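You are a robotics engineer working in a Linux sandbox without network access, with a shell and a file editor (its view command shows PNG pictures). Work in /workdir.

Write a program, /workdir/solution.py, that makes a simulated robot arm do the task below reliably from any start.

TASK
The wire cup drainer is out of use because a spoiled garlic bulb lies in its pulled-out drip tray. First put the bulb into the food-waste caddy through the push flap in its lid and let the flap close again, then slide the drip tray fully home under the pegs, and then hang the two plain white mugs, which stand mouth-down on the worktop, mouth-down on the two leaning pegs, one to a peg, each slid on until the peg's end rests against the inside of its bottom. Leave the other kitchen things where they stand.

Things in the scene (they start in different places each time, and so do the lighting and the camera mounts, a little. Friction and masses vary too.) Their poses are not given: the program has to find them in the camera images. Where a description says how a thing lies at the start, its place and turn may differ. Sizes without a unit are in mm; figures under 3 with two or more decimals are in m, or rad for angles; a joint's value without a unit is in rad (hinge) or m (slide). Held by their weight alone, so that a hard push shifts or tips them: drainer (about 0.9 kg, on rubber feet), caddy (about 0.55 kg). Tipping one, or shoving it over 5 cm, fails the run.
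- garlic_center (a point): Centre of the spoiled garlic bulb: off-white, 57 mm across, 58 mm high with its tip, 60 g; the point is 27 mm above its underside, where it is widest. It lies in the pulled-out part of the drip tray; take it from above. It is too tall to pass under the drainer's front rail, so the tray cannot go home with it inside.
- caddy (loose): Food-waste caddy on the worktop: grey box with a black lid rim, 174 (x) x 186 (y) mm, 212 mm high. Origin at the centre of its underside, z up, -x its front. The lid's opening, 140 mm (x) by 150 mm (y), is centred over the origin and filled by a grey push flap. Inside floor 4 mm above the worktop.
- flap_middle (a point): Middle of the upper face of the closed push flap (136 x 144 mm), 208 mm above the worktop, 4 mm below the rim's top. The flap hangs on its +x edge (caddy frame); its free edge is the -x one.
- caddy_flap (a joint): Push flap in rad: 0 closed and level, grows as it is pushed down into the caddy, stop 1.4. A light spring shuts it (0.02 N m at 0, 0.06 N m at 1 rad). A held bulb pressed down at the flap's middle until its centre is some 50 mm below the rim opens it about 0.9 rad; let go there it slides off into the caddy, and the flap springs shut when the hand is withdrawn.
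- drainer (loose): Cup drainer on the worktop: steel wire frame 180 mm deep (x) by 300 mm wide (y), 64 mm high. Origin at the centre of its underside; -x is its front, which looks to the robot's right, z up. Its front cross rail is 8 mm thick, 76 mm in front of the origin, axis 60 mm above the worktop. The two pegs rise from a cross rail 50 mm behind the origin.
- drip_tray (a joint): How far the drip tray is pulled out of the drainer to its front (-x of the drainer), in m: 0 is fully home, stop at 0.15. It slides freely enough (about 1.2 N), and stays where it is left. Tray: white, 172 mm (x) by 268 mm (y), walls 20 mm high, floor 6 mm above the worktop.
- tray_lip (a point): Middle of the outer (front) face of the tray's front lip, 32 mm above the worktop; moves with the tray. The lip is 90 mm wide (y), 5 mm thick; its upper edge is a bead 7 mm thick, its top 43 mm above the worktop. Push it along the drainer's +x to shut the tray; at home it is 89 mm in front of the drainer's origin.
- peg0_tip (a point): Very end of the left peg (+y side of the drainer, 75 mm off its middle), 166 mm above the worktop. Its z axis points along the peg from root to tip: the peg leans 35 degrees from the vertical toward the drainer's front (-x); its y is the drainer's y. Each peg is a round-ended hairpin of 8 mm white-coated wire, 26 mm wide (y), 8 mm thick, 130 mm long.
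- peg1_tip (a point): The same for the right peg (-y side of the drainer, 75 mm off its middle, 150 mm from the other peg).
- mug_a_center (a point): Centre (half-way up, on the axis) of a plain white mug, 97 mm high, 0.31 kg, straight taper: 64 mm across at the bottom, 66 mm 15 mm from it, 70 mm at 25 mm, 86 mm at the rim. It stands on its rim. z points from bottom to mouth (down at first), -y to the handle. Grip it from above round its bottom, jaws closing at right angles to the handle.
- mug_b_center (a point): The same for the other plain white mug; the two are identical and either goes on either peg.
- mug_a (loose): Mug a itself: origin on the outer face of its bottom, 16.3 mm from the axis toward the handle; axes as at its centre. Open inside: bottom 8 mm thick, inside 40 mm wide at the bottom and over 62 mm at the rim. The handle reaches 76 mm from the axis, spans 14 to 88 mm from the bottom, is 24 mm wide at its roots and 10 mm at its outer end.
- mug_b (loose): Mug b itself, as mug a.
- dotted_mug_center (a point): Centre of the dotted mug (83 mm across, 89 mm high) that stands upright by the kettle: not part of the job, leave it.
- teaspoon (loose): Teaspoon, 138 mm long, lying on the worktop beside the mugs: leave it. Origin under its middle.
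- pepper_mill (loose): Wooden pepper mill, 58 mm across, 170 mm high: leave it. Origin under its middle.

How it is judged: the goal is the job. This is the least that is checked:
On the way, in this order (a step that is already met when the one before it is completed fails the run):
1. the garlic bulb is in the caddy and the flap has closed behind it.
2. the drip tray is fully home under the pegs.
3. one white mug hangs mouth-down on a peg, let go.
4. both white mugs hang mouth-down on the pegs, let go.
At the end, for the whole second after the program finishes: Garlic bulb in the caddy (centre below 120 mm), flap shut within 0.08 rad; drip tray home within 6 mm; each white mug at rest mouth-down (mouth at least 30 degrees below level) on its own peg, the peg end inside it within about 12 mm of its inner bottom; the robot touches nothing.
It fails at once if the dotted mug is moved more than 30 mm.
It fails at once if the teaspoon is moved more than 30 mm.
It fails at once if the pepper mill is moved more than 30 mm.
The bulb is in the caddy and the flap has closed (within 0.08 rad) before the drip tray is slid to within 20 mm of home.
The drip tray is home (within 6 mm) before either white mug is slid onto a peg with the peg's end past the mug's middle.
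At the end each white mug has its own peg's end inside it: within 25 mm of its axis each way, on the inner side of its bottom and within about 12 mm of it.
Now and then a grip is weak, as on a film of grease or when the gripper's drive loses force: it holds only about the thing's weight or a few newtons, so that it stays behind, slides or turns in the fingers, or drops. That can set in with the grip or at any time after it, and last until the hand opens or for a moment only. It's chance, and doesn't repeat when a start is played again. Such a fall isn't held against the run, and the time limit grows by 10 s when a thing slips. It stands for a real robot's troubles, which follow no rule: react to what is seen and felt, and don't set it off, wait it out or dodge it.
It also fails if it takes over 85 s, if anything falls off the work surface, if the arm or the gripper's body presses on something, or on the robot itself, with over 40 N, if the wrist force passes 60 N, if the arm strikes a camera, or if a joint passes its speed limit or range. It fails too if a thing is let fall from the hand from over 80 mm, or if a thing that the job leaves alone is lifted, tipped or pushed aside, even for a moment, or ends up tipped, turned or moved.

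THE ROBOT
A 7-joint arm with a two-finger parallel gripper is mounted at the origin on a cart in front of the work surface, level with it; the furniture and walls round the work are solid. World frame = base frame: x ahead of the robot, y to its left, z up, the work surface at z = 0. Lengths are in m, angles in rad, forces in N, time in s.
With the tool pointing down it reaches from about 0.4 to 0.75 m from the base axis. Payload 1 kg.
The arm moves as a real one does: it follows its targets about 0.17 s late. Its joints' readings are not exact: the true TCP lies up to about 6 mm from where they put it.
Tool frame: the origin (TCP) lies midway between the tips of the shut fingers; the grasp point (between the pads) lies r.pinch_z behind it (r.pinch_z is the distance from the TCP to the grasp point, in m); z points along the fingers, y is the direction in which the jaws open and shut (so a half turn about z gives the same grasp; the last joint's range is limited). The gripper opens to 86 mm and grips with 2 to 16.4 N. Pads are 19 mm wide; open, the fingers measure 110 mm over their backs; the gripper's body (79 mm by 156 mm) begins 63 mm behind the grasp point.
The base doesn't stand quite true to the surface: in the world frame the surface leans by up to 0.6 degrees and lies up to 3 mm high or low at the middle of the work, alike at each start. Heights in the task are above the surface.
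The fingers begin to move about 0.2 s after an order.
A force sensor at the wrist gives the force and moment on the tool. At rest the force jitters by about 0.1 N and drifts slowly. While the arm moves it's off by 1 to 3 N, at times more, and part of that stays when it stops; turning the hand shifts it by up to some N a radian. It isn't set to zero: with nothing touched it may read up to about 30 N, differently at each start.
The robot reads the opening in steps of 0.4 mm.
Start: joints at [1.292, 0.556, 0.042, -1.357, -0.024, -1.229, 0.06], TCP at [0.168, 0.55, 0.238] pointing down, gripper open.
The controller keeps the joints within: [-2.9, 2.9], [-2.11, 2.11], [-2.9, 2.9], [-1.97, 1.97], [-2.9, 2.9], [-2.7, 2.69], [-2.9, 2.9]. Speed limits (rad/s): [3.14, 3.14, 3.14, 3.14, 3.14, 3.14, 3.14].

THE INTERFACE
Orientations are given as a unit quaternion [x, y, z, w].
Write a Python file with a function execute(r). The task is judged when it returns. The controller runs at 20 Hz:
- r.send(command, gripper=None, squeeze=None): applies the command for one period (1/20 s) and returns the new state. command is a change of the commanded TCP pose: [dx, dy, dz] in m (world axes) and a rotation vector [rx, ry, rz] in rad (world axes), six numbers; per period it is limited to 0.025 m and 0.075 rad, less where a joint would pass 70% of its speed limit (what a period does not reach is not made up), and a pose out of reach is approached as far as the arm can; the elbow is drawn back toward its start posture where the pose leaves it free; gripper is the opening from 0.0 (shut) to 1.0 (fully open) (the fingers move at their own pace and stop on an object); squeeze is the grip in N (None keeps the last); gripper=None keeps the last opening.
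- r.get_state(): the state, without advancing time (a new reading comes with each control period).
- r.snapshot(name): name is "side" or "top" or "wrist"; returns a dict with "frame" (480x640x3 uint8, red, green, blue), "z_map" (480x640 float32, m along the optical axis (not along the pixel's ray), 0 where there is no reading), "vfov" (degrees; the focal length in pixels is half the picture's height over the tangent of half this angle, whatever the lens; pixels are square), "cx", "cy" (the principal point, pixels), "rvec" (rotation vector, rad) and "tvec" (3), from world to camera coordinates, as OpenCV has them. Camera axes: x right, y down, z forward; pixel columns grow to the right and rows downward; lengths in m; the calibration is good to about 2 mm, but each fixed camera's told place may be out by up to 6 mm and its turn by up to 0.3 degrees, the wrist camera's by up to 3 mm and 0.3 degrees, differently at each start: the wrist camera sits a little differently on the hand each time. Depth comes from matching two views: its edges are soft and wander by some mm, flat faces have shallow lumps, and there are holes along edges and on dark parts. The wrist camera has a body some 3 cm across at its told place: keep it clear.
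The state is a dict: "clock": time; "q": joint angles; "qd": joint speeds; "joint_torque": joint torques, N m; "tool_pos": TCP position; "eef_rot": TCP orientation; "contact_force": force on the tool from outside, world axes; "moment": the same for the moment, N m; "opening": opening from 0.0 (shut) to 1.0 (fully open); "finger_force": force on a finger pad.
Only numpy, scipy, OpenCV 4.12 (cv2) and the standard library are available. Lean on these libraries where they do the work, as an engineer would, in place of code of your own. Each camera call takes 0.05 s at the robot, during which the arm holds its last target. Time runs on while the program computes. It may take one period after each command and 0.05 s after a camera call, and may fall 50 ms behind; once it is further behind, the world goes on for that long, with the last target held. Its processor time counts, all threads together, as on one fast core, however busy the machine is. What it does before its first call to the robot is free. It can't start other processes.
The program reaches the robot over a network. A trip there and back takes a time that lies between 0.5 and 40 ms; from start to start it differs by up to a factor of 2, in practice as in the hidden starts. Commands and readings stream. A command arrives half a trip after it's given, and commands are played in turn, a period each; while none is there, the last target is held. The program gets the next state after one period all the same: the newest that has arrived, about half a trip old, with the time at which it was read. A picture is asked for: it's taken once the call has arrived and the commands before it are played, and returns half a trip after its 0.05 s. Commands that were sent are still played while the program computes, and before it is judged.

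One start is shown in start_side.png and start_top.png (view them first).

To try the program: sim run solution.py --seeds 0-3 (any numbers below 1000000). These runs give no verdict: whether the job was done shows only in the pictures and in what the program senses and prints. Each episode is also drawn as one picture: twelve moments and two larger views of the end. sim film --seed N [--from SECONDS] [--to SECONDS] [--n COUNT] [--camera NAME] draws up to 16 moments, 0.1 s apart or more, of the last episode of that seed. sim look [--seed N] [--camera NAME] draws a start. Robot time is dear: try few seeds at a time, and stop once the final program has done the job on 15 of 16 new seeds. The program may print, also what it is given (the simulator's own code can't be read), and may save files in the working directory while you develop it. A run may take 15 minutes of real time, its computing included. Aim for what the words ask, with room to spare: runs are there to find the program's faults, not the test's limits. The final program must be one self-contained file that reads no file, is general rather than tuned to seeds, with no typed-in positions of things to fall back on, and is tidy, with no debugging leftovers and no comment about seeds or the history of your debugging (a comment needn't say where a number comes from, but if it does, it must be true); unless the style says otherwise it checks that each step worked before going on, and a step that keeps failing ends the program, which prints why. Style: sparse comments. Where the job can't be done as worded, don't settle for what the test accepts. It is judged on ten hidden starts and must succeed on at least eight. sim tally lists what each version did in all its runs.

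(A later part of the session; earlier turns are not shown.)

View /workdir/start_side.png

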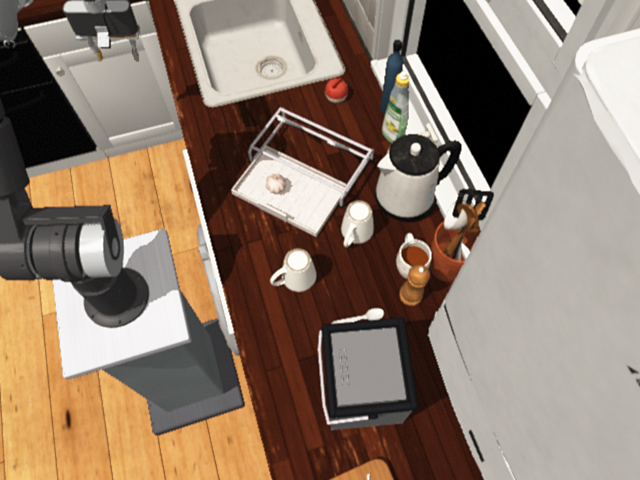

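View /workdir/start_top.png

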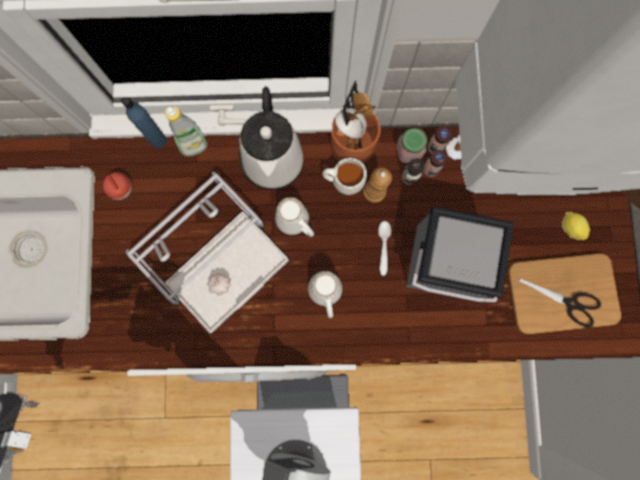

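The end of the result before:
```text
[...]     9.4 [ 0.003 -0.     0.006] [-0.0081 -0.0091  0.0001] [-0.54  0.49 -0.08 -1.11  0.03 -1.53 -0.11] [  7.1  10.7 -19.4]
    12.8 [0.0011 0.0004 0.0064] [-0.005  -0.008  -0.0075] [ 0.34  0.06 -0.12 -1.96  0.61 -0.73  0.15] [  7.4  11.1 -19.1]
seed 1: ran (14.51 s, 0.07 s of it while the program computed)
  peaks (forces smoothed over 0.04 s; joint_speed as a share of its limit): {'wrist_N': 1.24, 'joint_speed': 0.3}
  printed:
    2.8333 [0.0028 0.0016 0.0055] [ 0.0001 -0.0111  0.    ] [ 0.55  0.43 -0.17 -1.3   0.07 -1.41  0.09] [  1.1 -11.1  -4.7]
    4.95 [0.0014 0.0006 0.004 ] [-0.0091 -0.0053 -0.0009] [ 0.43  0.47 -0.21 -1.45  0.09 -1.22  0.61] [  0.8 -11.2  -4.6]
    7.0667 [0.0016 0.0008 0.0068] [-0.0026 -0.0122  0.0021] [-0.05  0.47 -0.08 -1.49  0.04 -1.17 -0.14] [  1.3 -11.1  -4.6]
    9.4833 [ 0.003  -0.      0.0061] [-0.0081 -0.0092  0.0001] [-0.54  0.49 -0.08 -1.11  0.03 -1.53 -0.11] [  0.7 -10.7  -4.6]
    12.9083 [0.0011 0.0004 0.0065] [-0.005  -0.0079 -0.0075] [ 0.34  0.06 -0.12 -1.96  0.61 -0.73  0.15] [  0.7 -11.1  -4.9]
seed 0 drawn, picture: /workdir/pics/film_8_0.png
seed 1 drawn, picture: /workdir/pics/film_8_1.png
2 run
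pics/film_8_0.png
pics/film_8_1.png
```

```bash
cd /workdir; cat > u.py <<'E'
import pickle,glob,cv2,numpy as np
from scipy.spatial.transform import Rotation as R
np.set_printoptions(precision=4,suppress=True,linewidth=150)
def dz(z,a,b): return cv2.applyColorMap((np.clip((z-a)/(b-a),0,1)*255).astype('u1'),cv2.COLORMAP_TURBO)
def cloud(c):
    f=240/np.tan(np.radians(c['vfov'])/2);v,u=np.mgrid[:480,:640];z=c['z_map']
    P=np.dstack([(u-c['cx'])*z/f,(v-c['cy'])*z/f,z]);Rm=cv2.Rodrigues(np.array(c['rvec']))[0]
    return (P-np.ravel(c['tvec']))@Rm
def pair(c):
    h=dz(cloud(c)[...,2],-.02,.23);h[c['z_map']==0]=0
    return np.vstack([c['frame'][...,::-1],h])
E
cat > v2.py <<'E'
from u import *
d=pickle.load(open(sorted(glob.glob('data/q_*'))[0],'rb'))
S=d['shots']
cv2.imwrite('a.png',np.hstack([pair(s['wrist']) for s in S[1:4]]))
cv2.imwrite('b.png',np.hstack([pair(s['wrist']) for s in S[4:6]]+[np.vstack([S[5]['side']['frame'][...,::-1],S[4]['side']['frame'][...,::-1]])]))
for l in d['log'][:100:2]: print(l['clock'],l['cp'],l['tool_pos']-l['cp'],l['contact_force'])
from scipy.optimize import least_squares
L=d['log'][::3]
Q=np.array([l['q'] for l in L]);P=np.array([l['tool_pos'] for l in L]);O=R.from_quat([l['eef_rot'] for l in L])
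import itertools
def fk(q,x,sg):
    Rm=R.identity(len(q));p=np.zeros((len(q),3))
    for i,a in enumerate('zyzyzyz'):
        Rm=Rm*R.from_euler(a,(sg[i]*q[:,i])[:,None]);p=p+Rm.apply(x[3*i:3*i+3])
    return p,Rm
for sg in itertools.product([1,-1],repeat=6):
    sg=(1,)+sg
    _,Rm=fk(Q,np.zeros(21),sg);e=Rm.inv()*O
    sp=(e*e[0].inv()).magnitude().max()
    if sp<.05: print(sg,sp,e[0].as_rotvec());best=sg
def ex(x): 
    X=np.zeros(21);X[[2,8,14,20,6,9,15,18]]=x;return X
s=least_squares(lambda x:np.r_[(fk(Q,ex(x),best)[0]-P).ravel(),x[4:]*1e-3],np.zeros(8));print(s.x,abs(s.fun).max())
E
python3 v2.py
```

View /workdir/a.png

View /workdir/b.png

View /workdir/pics/film_8_0.png

```text
0.1833 [0.1666 0.5488 0.2318] [-0.0005  0.001   0.0002] [  1.9371 -10.8521  -4.7818]
0.2833 [0.1711 0.5438 0.2332] [-0.0046  0.0063 -0.0005] [  2.1556 -10.868   -4.2545]
0.3833 [0.1795 0.5344 0.2359] [-0.0132  0.0152 -0.0028] [  0.7919 -10.9629  -5.6999]
0.4833 [0.1915 0.5211 0.2396] [-0.0189  0.0235 -0.0011] [ 1.7455 -9.9204 -4.0271]
0.5833 [0.2066 0.5043 0.2444] [-0.0226  0.0284 -0.0015] [ 2.0828 -9.3813 -4.3198]
0.6833 [0.2242 0.4847 0.2499] [-0.0274  0.0336 -0.0023] [  1.4155 -10.3582  -5.635 ]
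0.7833 [0.244  0.4627 0.2561] [-0.0311  0.038  -0.0031] [  1.6879 -10.8252  -5.6408]
0.8833 [0.2654 0.4389 0.2628] [-0.0341  0.0417 -0.004 ] [  1.065  -11.0719  -4.7425]
0.9833 [0.288  0.4137 0.2698] [-0.0361  0.0455 -0.0046] [  2.2419 -11.2793  -4.7635]
1.0833 [0.3113 0.3878 0.2771] [-0.0378  0.0475 -0.005 ] [  0.2892 -10.9031  -4.0016]
1.1833 [0.3348 0.3616 0.2845] [-0.0387  0.0486 -0.0051] [  0.1317 -11.4662  -5.4262]
1.2833 [0.3581 0.3357 0.2918] [-0.0388  0.0486 -0.0052] [  2.1335 -10.3297  -3.8803]
1.3833 [0.3807 0.3106 0.2989] [-0.0399  0.0455 -0.007 ] [  2.5742 -10.8173  -4.1301]
1.4833 [0.4021 0.2867 0.3056] [-0.0389  0.0434 -0.0072] [  2.1619 -10.685   -3.9354]
1.5833 [0.4218 0.2647 0.3118] [-0.0367  0.0407 -0.0061] [ 1.1511 -9.9733 -6.1628]
1.6833 [0.4395 0.2451 0.3173] [-0.0338  0.0368 -0.0024] [  0.9132 -11.2461  -4.5473]
1.7833 [0.4545 0.2284 0.322 ] [-0.0296  0.0319  0.0004] [  0.5648 -10.863   -3.7753]
1.8833 [0.4665 0.215  0.3258] [-0.0251  0.0262  0.0017] [  0.8466 -10.5723  -3.2418]
1.9833 [0.475  0.2056 0.3284] [-0.0193  0.0194  0.0035] [  1.0592 -11.5138  -4.2111]
2.0833 [0.4794 0.2006 0.3298] [-0.0126  0.0111  0.0056] [  2.2822 -10.5518  -4.6588]
2.1833 [0.48 0.2  0.33] [-0.005   0.0014  0.0081] [  2.06   -11.298   -4.7628]
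2.2833 [0.48 0.2  0.33] [-0.0011 -0.0009  0.0081] [  1.904  -11.4263  -4.2067]
2.3833 [0.48 0.2  0.33] [-0.0003  0.001   0.0072] [  1.3217 -10.8675  -4.6799]
2.4833 [0.48 0.2  0.33] [0.0006 0.0006 0.007 ] [  1.2045 -11.1783  -4.801 ]
2.5833 [0.48 0.2  0.33] [0.0012 0.0011 0.0064] [  1.1018 -10.8969  -4.714 ]
2.6833 [0.48 0.2  0.33] [0.0019 0.0013 0.0061] [  1.2099 -11.3743  -4.4785]
2.7833 [0.48 0.2  0.33] [0.0025 0.0014 0.0056] [  1.0858 -11.0438  -4.4289]
3.1 [0.4801 0.1996 0.3296] [0.0018 0.0012 0.007 ] [  0.9545 -11.1632  -4.566 ]
3.2 [0.4809 0.1966 0.327 ] [0.0007 0.004  0.0097] [  1.3155 -11.0424  -4.6578]
3.3 [0.4822 0.191  0.3222] [-0.0003  0.0083  0.0133] [  0.995  -10.942   -4.5468]
3.4 [0.4841 0.1836 0.3156] [-0.0013  0.0128  0.0167] [  1.3787 -11.6094  -4.2223]
3.5 [0.4863 0.1747 0.3079] [-0.0024  0.0176  0.0204] [  0.7576 -10.4031  -5.0408]
3.6 [0.4888 0.165  0.2994] [-0.0028  0.019   0.0246] [  1.1056 -11.3805  -5.6334]
3.7 [0.4912 0.155  0.2906] [-0.0029  0.0202  0.0266] [  0.8954 -11.4446  -5.3768]
3.8 [0.4937 0.1453 0.2821] [-0.0031  0.0205  0.0264] [  1.8408 -11.1624  -4.5118]
3.9 [0.4959 0.1364 0.2744] [-0.0027  0.0196  0.0257] [  0.0745 -10.9627  -5.0447]
4.0 [0.4978 0.129  0.2678] [-0.0022  0.0178  0.024 ] [  0.5195 -10.7486  -5.355 ]
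4.1 [0.4991 0.1234 0.263 ] [-0.0015  0.0148  0.0213] [  0.5489 -10.9178  -4.8957]
4.2 [0.4999 0.1204 0.2604] [-0.0005  0.0108  0.0178] [  0.7192 -11.5651  -4.6627]
4.3 [0.5  0.12 0.26] [0.0006 0.0062 0.0138] [  1.2982 -10.8766  -4.7618]
4.4 [0.5  0.12 0.26] [0.0013 0.0031 0.0108] [  0.6757 -10.6898  -4.118 ]
4.5 [0.5  0.12 0.26] [0.0015 0.0001 0.0093] [  0.9862 -10.7716  -4.2162]
4.6 [0.5  0.12 0.26] [ 0.0017 -0.0008  0.0083] [  1.2002 -11.3373  -4.2557]
4.7 [0.5  0.12 0.26] [0.0014 0.0006 0.0068] [  0.7584 -11.0211  -4.7938]
4.8 [0.5  0.12 0.26] [0.0015 0.0004 0.0057] [  0.96   -10.7804  -4.267 ]
4.9 [0.5  0.12 0.26] [0.0014 0.0005 0.0045] [  0.7791 -10.9213  -4.2456]
5.2167 [0.5001 0.119  0.2599] [0.0014 0.0015 0.0062] [  0.8707 -10.6794  -4.3762]
5.3167 [0.5009 0.1114 0.2591] [0.0007 0.0091 0.0072] [  0.7659 -10.5502  -4.1463]
5.4167 [0.5022 0.0976 0.2578] [-0.0003  0.0199  0.0084] [  0.7655 -10.5048  -5.0577]
5.5167 [0.5041 0.0789 0.2559] [-0.0012  0.0291  0.0095] [  0.6823 -10.2542  -3.7773]
(1, 1, 1, -1, 1, -1, 1) 6.058105065823634e-16 [-0.      0.     -3.1416]
[ 0.337   0.3675  0.3864  0.2266  0.028   0.0385  0.0397 -0.0161] 0.03231760690323182
```

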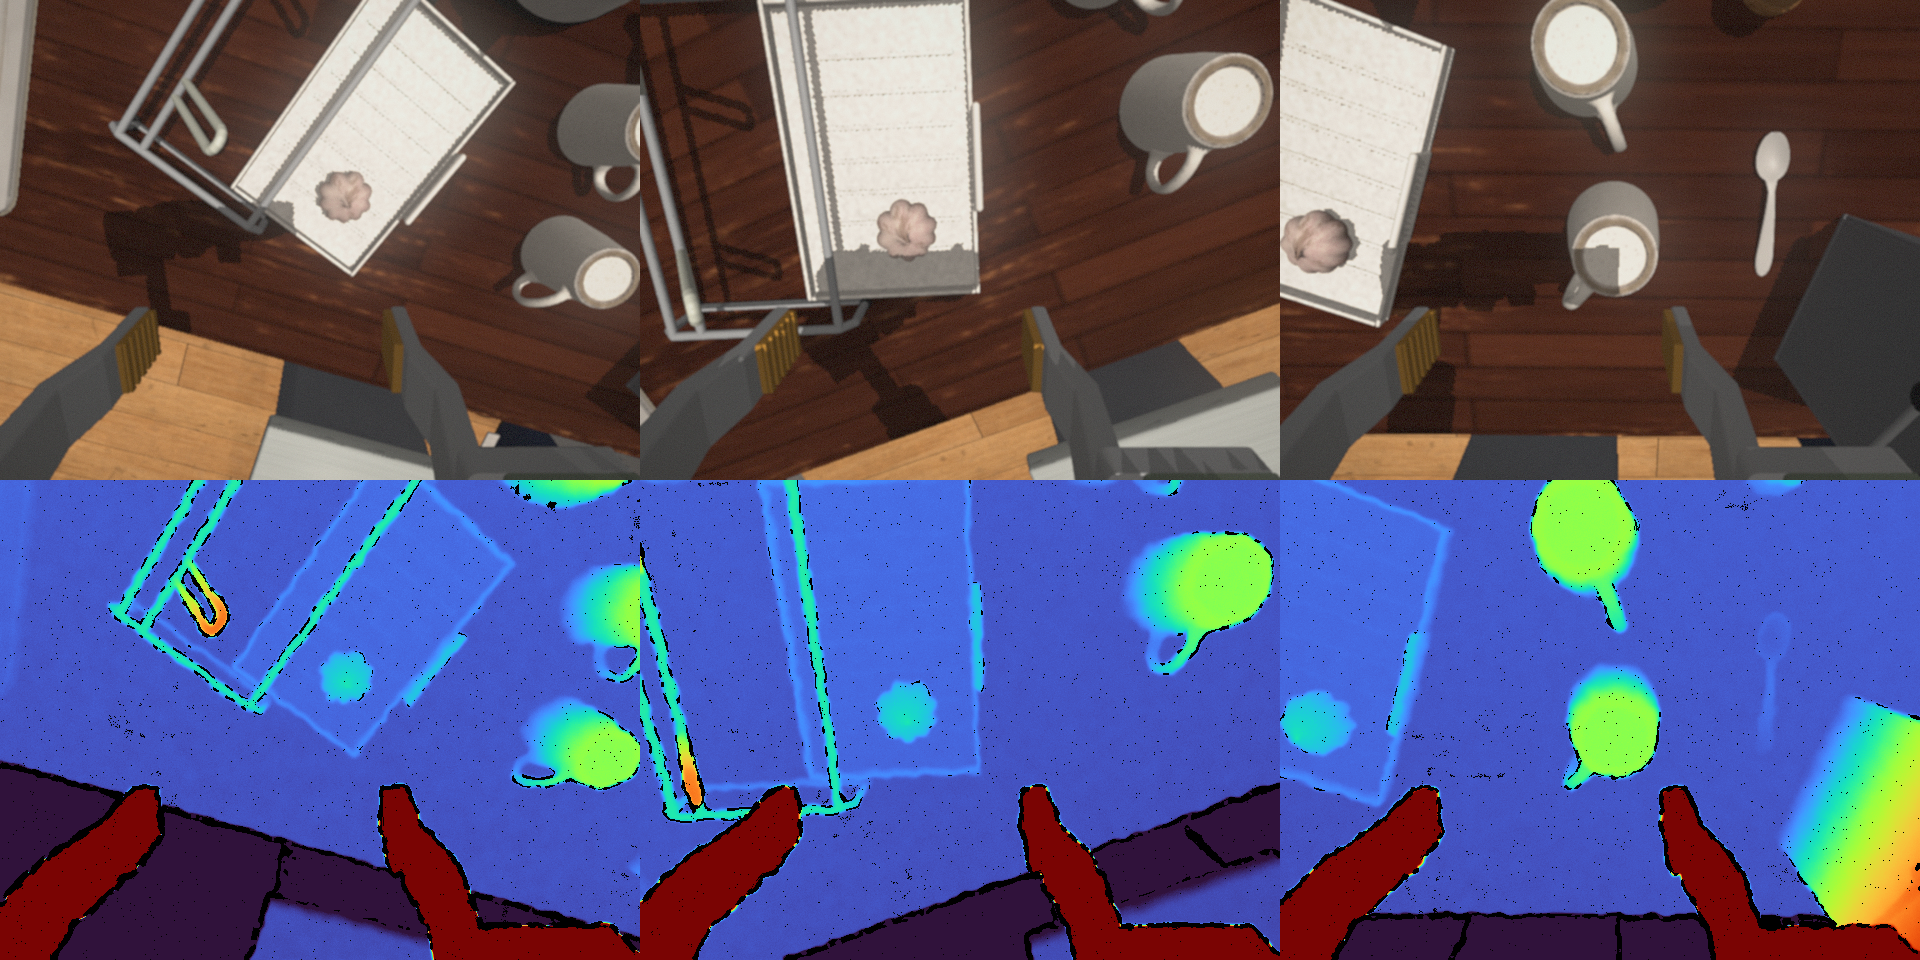

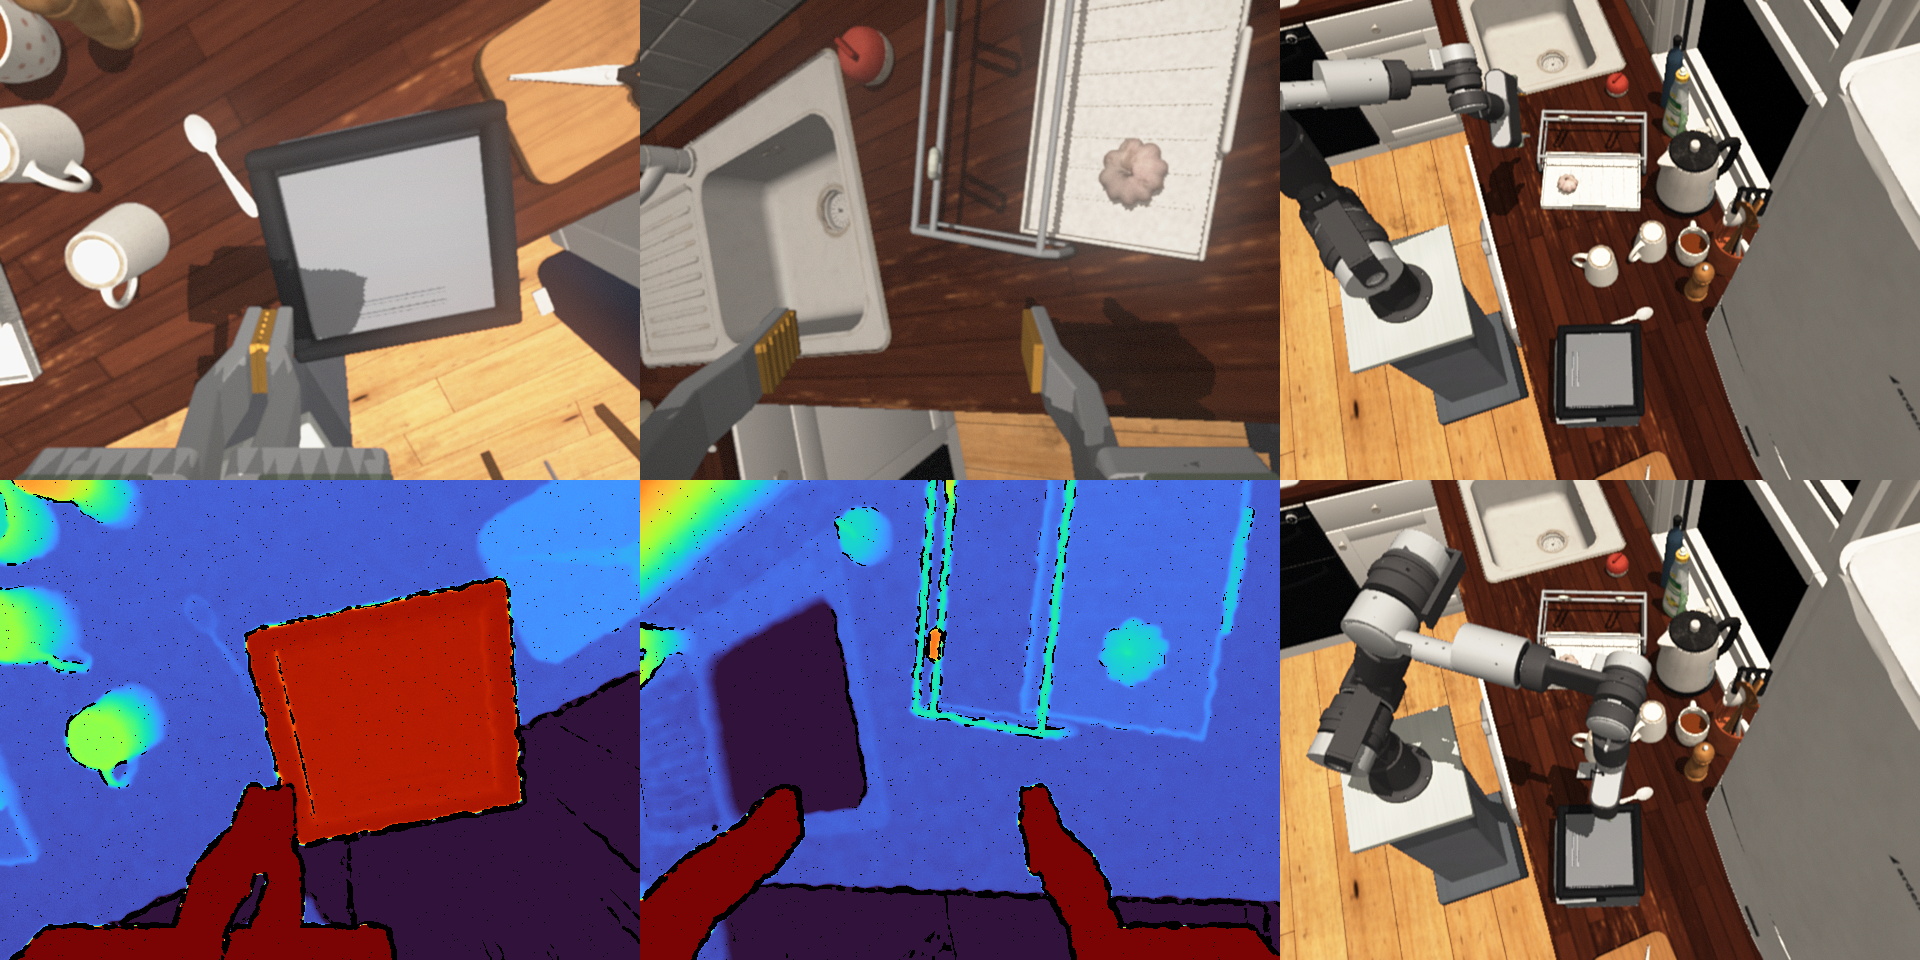

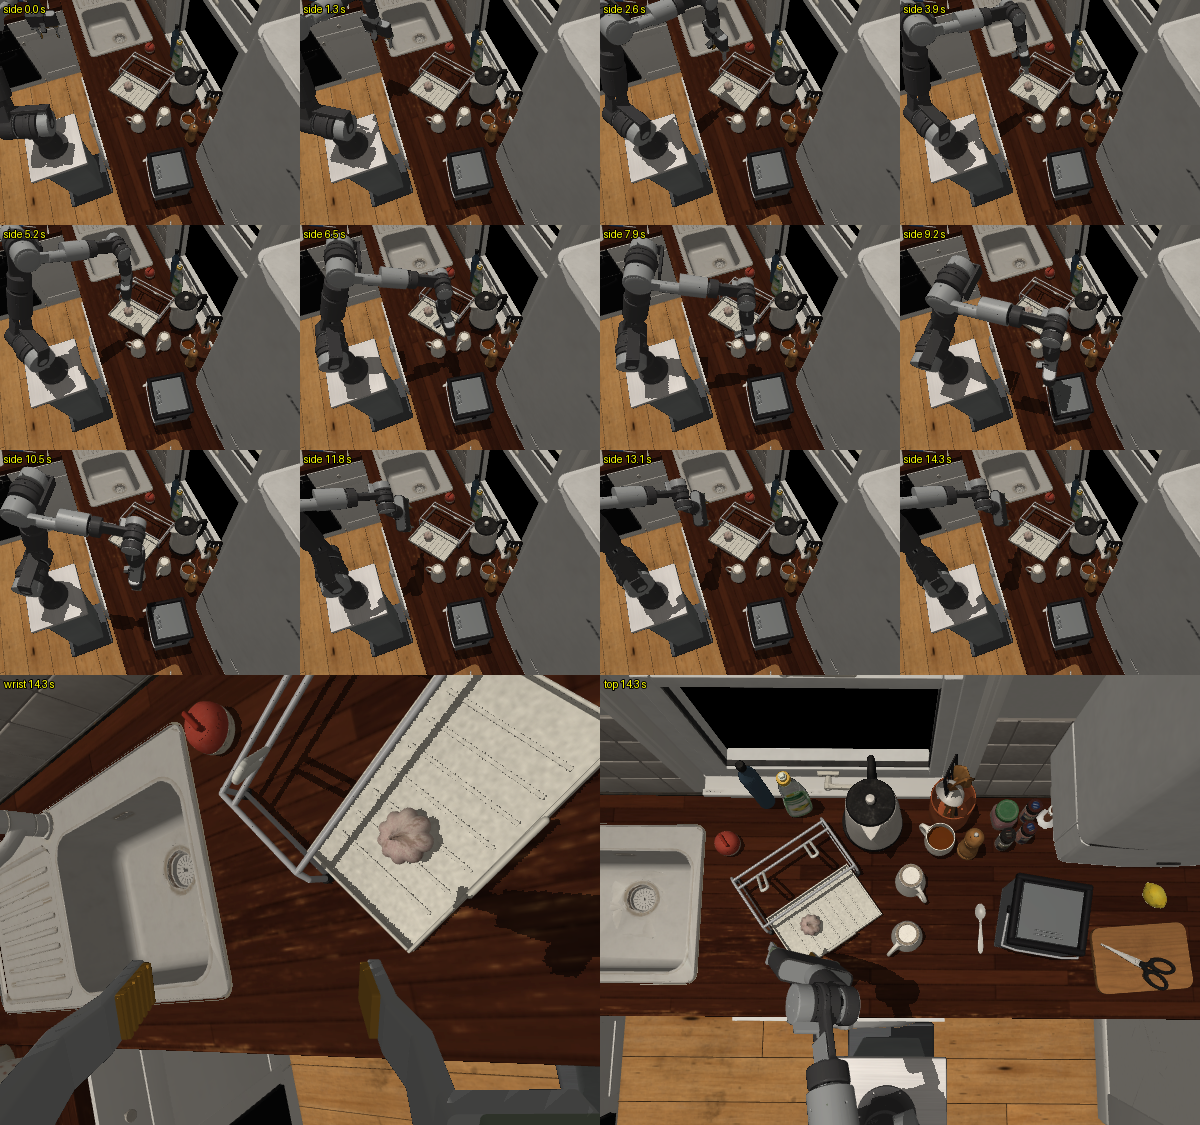

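```bash
cd /workdir; cat > v3.py <<'E'
from u import *
d=pickle.load(open(sorted(glob.glob('data/q_*'))[0],'rb'))
L=d['log']
Q=np.array([l['q'] for l in L]);P=np.array([l['tool_pos'] for l in L])
sg=(1,1,1,-1,1,-1,1)
Rm=R.identity(len(Q));A=[];
for i,a in enumerate('zyzyzyz'):
    Rm=Rm*R.from_euler(a,(sg[i]*Q[:,i])[:,None]);A.append(Rm.as_matrix())
A=np.concatenate(A,2).reshape(-1,21)
idx=[0,1,2,3,5,6,7,9,11,12,13,15,17,18,19]
x=np.linalg.lstsq(A[:,idx],P.ravel(),rcond=None)[0];X=np.zeros(21);X[idx]=x;print(X.reshape(7,3),abs(A@X-P.ravel()).max())
S=d['shots']
# table planes, finger geometry
for s in S[1:]:
    C=cloud(s['wrist']);m=(s['wrist']['z_map']>0)&(abs(C[...,2])<.012)&(C[...,0]>.3)&(s['wrist']['frame'][...,2]<60)
    p=C[m];co=np.linalg.lstsq(np.c_[p[:,:2]-[.5,0],np.ones(len(p))],p[:,2],rcond=None)[0];print('plane',co,p.mean(0))
for n in('top','side'):
    C=cloud(S[0][n]);m=(S[0][n]['z_map']>0)&(abs(C[...,2])<.02)&(C[...,0]>.3)&(S[0][n]['frame'][...,2]<60)
    p=C[m];co=np.linalg.lstsq(np.c_[p[:,:2]-[.5,0],np.ones(len(p))],p[:,2],rcond=None)[0];print(n,co,p.mean(0))
H=np.full((500,800),-1.)
for n in('top','side'):
    C=cloud(S[0][n])[S[0][n]['z_map']>0];i=((1.0-C[:,0])/.002).astype(int);j=((.8-C[:,1])/.002).astype(int);m=(i>=0)&(i<499)&(j>=0)&(j<799)
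    for a in (0,1):
      for b in (0,1): np.maximum.at(H,(i[m]+a,j[m]+b),C[m,2])
im=dz(H,0,.6);im[H<-.05]=0
im=cv2.resize(im,None,fx=2,fy=2,interpolation=0)
for x in np.arange(0,1,.1): cv2.line(im,(0,int((1-x)*1000)),(1600,int((1-x)*1000)),(255,255,255));cv2.putText(im,'%.1f'%x,(0,int((1-x)*1000)),0,.5,(255,255,255))
for y in np.arange(-.7,.8,.1): cv2.line(im,(int((.8-y)*1000),0),(int((.8-y)*1000),1000),(255,255,255));cv2.putText(im,'%.1f'%y,(int((.8-y)*1000),20),0,.5,(255,255,255))
cv2.imwrite('a.png',im)
# fingers in tool frame
o=[]
for f in sorted(glob.glob('data/q_*')):
  for s in [pickle.load(open(f,'rb'))['shots'][k] for k in (1,4)]:
    C=cloud(s['wrist'])[(s['wrist']['z_map']>0)&(s['wrist']['z_map']<.2)];T=R.from_quat(s['s']['eef_rot']).inv().apply(C-s['s']['tool_pos'])
    im=np.zeros((400,900,3),'u1')
    for a,off in((1,300),(0,750)):
        u=(T[:,a]*3000+off).astype(int);v=(T[:,2]*3000+350).astype(int);m=(u>=0)&(u<900)&(v>=0)&(v<400);im[v[m],u[m]]=255;cv2.line(im,(off,0),(off,400),(0,0,255))
    cv2.line(im,(0,350),(900,350),(0,0,255));o.append(im)
cv2.imwrite('b.png',np.vstack([np.hstack(o[:2]),np.hstack(o[2:])]))
E
python3 v3.py
```

View /workdir/a.png

View /workdir/b.png

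```text
[[-0.      0.0943  0.2822]
 [ 0.      0.      0.4531]
 [-0.     -0.0725  0.    ]
 [-0.      0.      0.3519]
 [ 0.     -0.0459  0.    ]
 [-0.      0.      0.3092]
 [-0.     -0.      0.    ]] 9.43689570931383e-16
plane [0.0097 0.0006 0.0043] [0.4783 0.1696 0.0042]
plane [0.011  0.0004 0.0041] [0.4837 0.1216 0.0039]
plane [ 0.0096 -0.0026  0.0042] [ 0.5223 -0.1262  0.0047]
plane [ 0.009  -0.0051  0.0043] [ 0.5162 -0.2137  0.0055]
plane [ 0.01   -0.0008  0.0054] [0.5077 0.3433 0.0052]
top [0.0057 0.0001 0.0015] [ 0.555  -0.037   0.0018]
side [ 0.0027 -0.0029  0.0044] [ 0.5349 -0.0485  0.0046]
```

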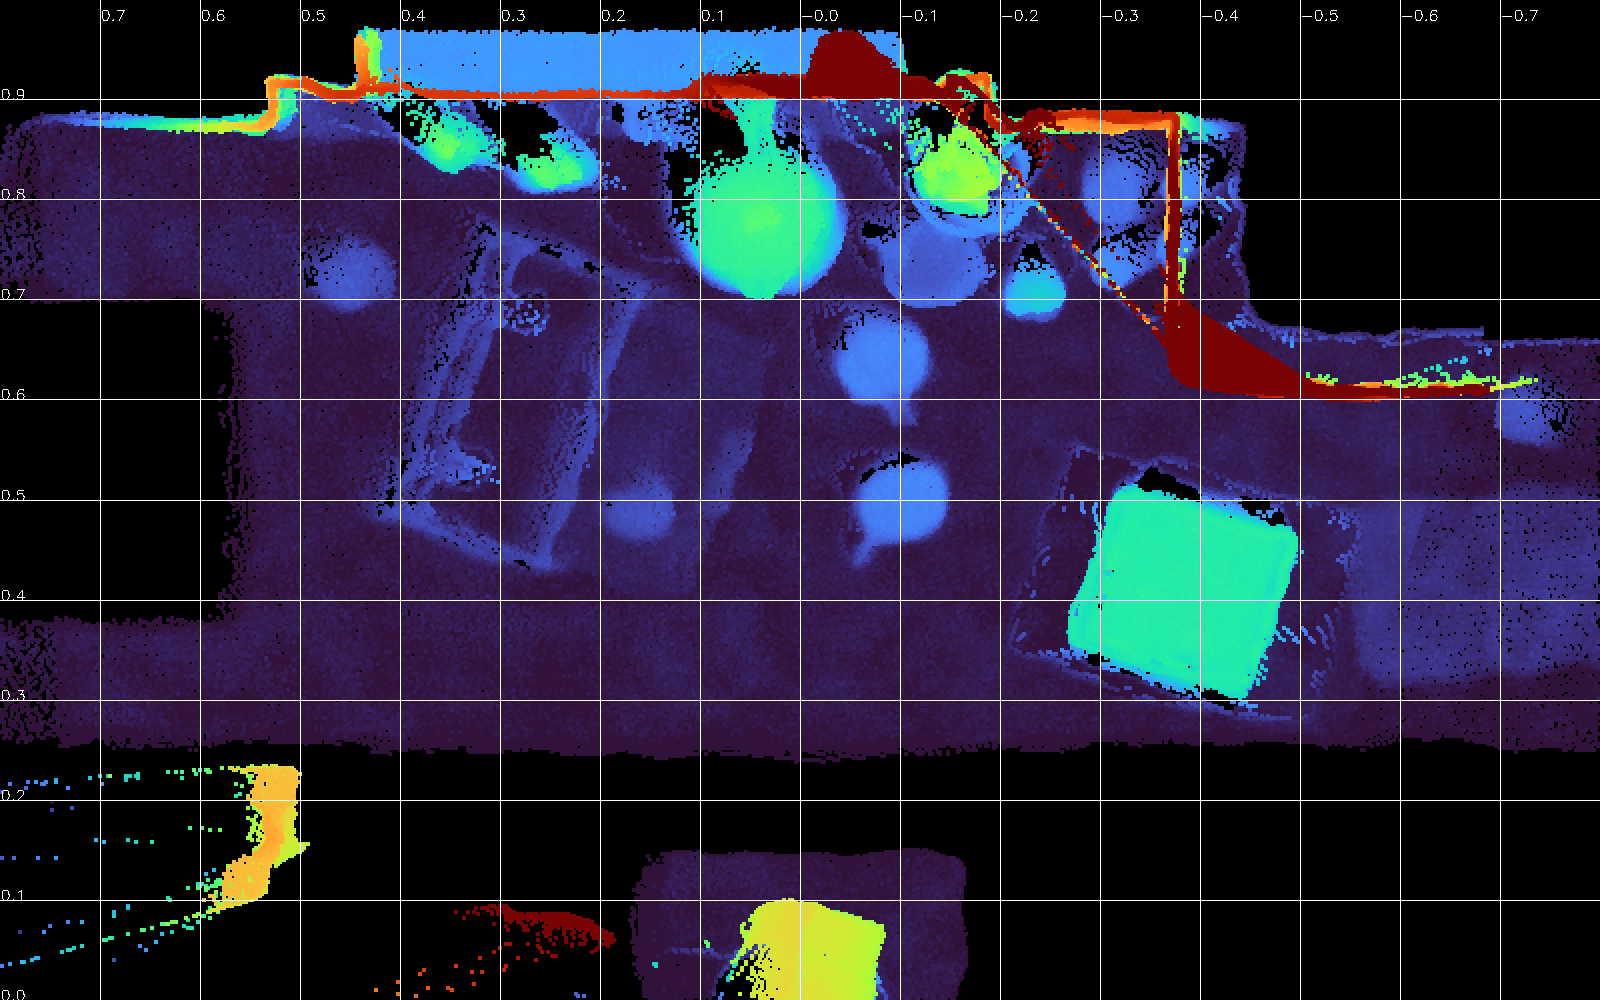

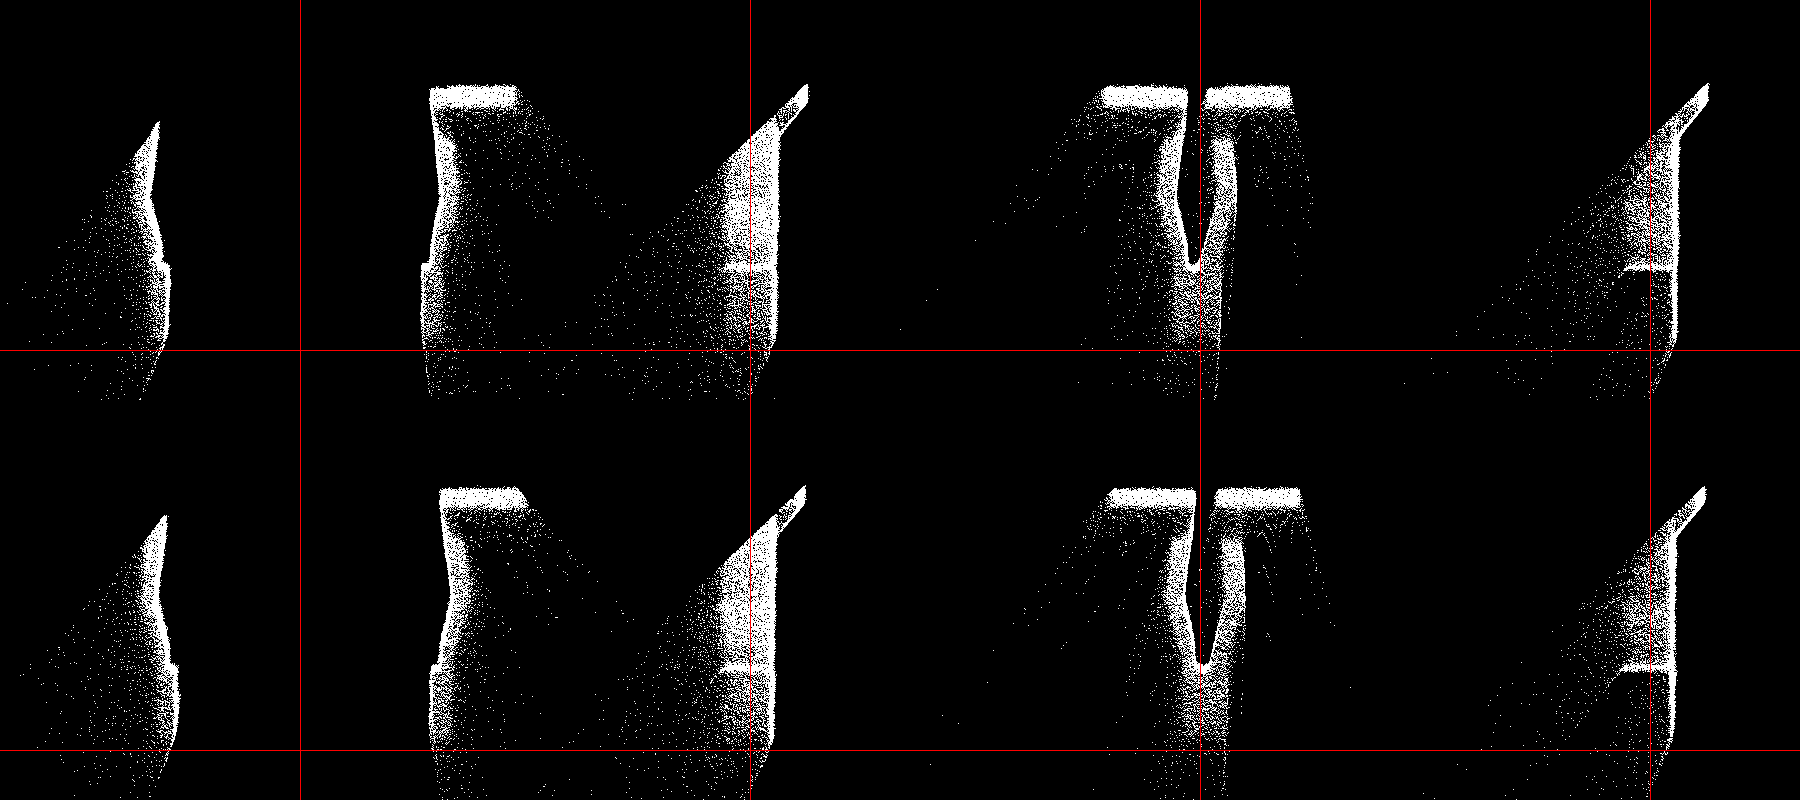

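```bash
cd /workdir; cat > v4.py <<'E'
from u import *
from scipy import ndimage as ni
def tray(c):
    C=cloud(c);fr=c['frame'].astype(float);h=C[...,2]
    m=(fr.min(2)>110)&(fr.min(2)>.7*fr.max(2))&(h>-.005)&(h<.08)&(C[...,0]>.25)&(c['z_map']>0)
    return m
ims=[]
for f in sorted(glob.glob('data/p_*')):
    c=pickle.load(open(f,'rb'))['top'];m=tray(c);m2=cv2.morphologyEx(cv2.morphologyEx(m.astype('u1'),cv2.MORPH_CLOSE,np.ones((3,3))),cv2.MORPH_OPEN,cv2.getStructuringElement(2,(11,11)))
    im=c['frame'][...,::-1].copy();im[m]=(0,255,0);im[m2>0]=(255,0,0);ims.append(im)
cv2.imwrite('a.png',np.vstack([np.hstack(ims[:3]),np.hstack(ims[3:])]))
d=pickle.load(open(sorted(glob.glob('data/q_*'))[0],'rb'));S=d['shots']
P=np.vstack([cloud(S[k]['wrist'])[S[k]['wrist']['z_map']>.2] for k in (1,2,5)]);P[:,2]-=.0042+.01*(P[:,0]-.5)
P=P[(P[:,2]>.012)&(P[:,1]>0)&(P[:,1]<.45)]
from scipy.optimize import least_squares
def loc(x,P): return R.from_euler('z',-x[2]).apply(P-[x[0],x[1],0])
a=np.radians(35)
seg=np.array([[[-.076,-.146,.06],[-.076,.146,.06]],[[.05,-.146,.06],[.05,.146,.06]]]+[[[.05,y,.06],[.05-.126*np.sin(a),y,.06+.126*np.cos(a)]] for y in(.066,.084,-.066,-.084)])
def res(x,P):
    L=loc(x,P)[:,None]-seg[:,0];v=seg[:,1]-seg[:,0];t=np.clip((L*v).sum(2)/(v*v).sum(1),0,1);return np.linalg.norm(L-t[...,None]*v,axis=2).min(1)-.004
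x=least_squares(res,[.6,.29,1.2],loss='cauchy',f_scale=.003,args=(P[P[:,2]>.05][::5],)).x;print(x)
L=loc(x,P);im=np.zeros((1100,1900,3),'u1');L=L[np.argsort(L[:,2])];col=dz(L[:,2][None],0,.17)[0]
def put(u,v):
    u=u.astype(int);v=v.astype(int);m=(u>=0)&(u<1900)&(v>=0)&(v<1100);im[v[m],u[m]]=col[m]
put(L[:,0]*2500+700,550-L[:,1]*2500);put(L[:,0]*2500+1650,550-L[:,2]*2500);put(L[:,1]*2500+1450,1050-L[:,2]*2500)
for t in np.arange(-.25,.11,.05):
    for o in(700,1650): cv2.line(im,(int(t*2500+o),0),(int(t*2500+o),1100 if o==700 else 560),(90,90,90))
for t in np.arange(-.15,.16,.05): cv2.line(im,(0,int(550-t*2500)),(1900 if t>-.01 else 1000,int(550-t*2500)),(90,90,90))
cv2.imwrite('b.png',im)
for n in('top','side'):
    C=cloud(S[0][n])[S[0][n]['z_map']>0];m=(C[:,0]>.55)&(C[:,0]<.8)&(C[:,1]<-.36)&(C[:,2]>.23);print(np.percentile(C[m],[0,.5,5,50],axis=0))
E
python3 v4.py
```

View /workdir/a.png

View /workdir/b.png

```text
[0.5999 0.2721 1.2098]
[[ 0.6009 -0.7354  0.2386]
 [ 0.6025 -0.6613  0.2929]
 [ 0.6067 -0.5484  0.3591]
 [ 0.6411 -0.3745  0.6537]]
[[ 0.6048 -0.6871  0.2415]
 [ 0.6065 -0.681   0.3225]
 [ 0.6079 -0.6606  0.4306]
 [ 0.6116 -0.5176  0.8349]]
```

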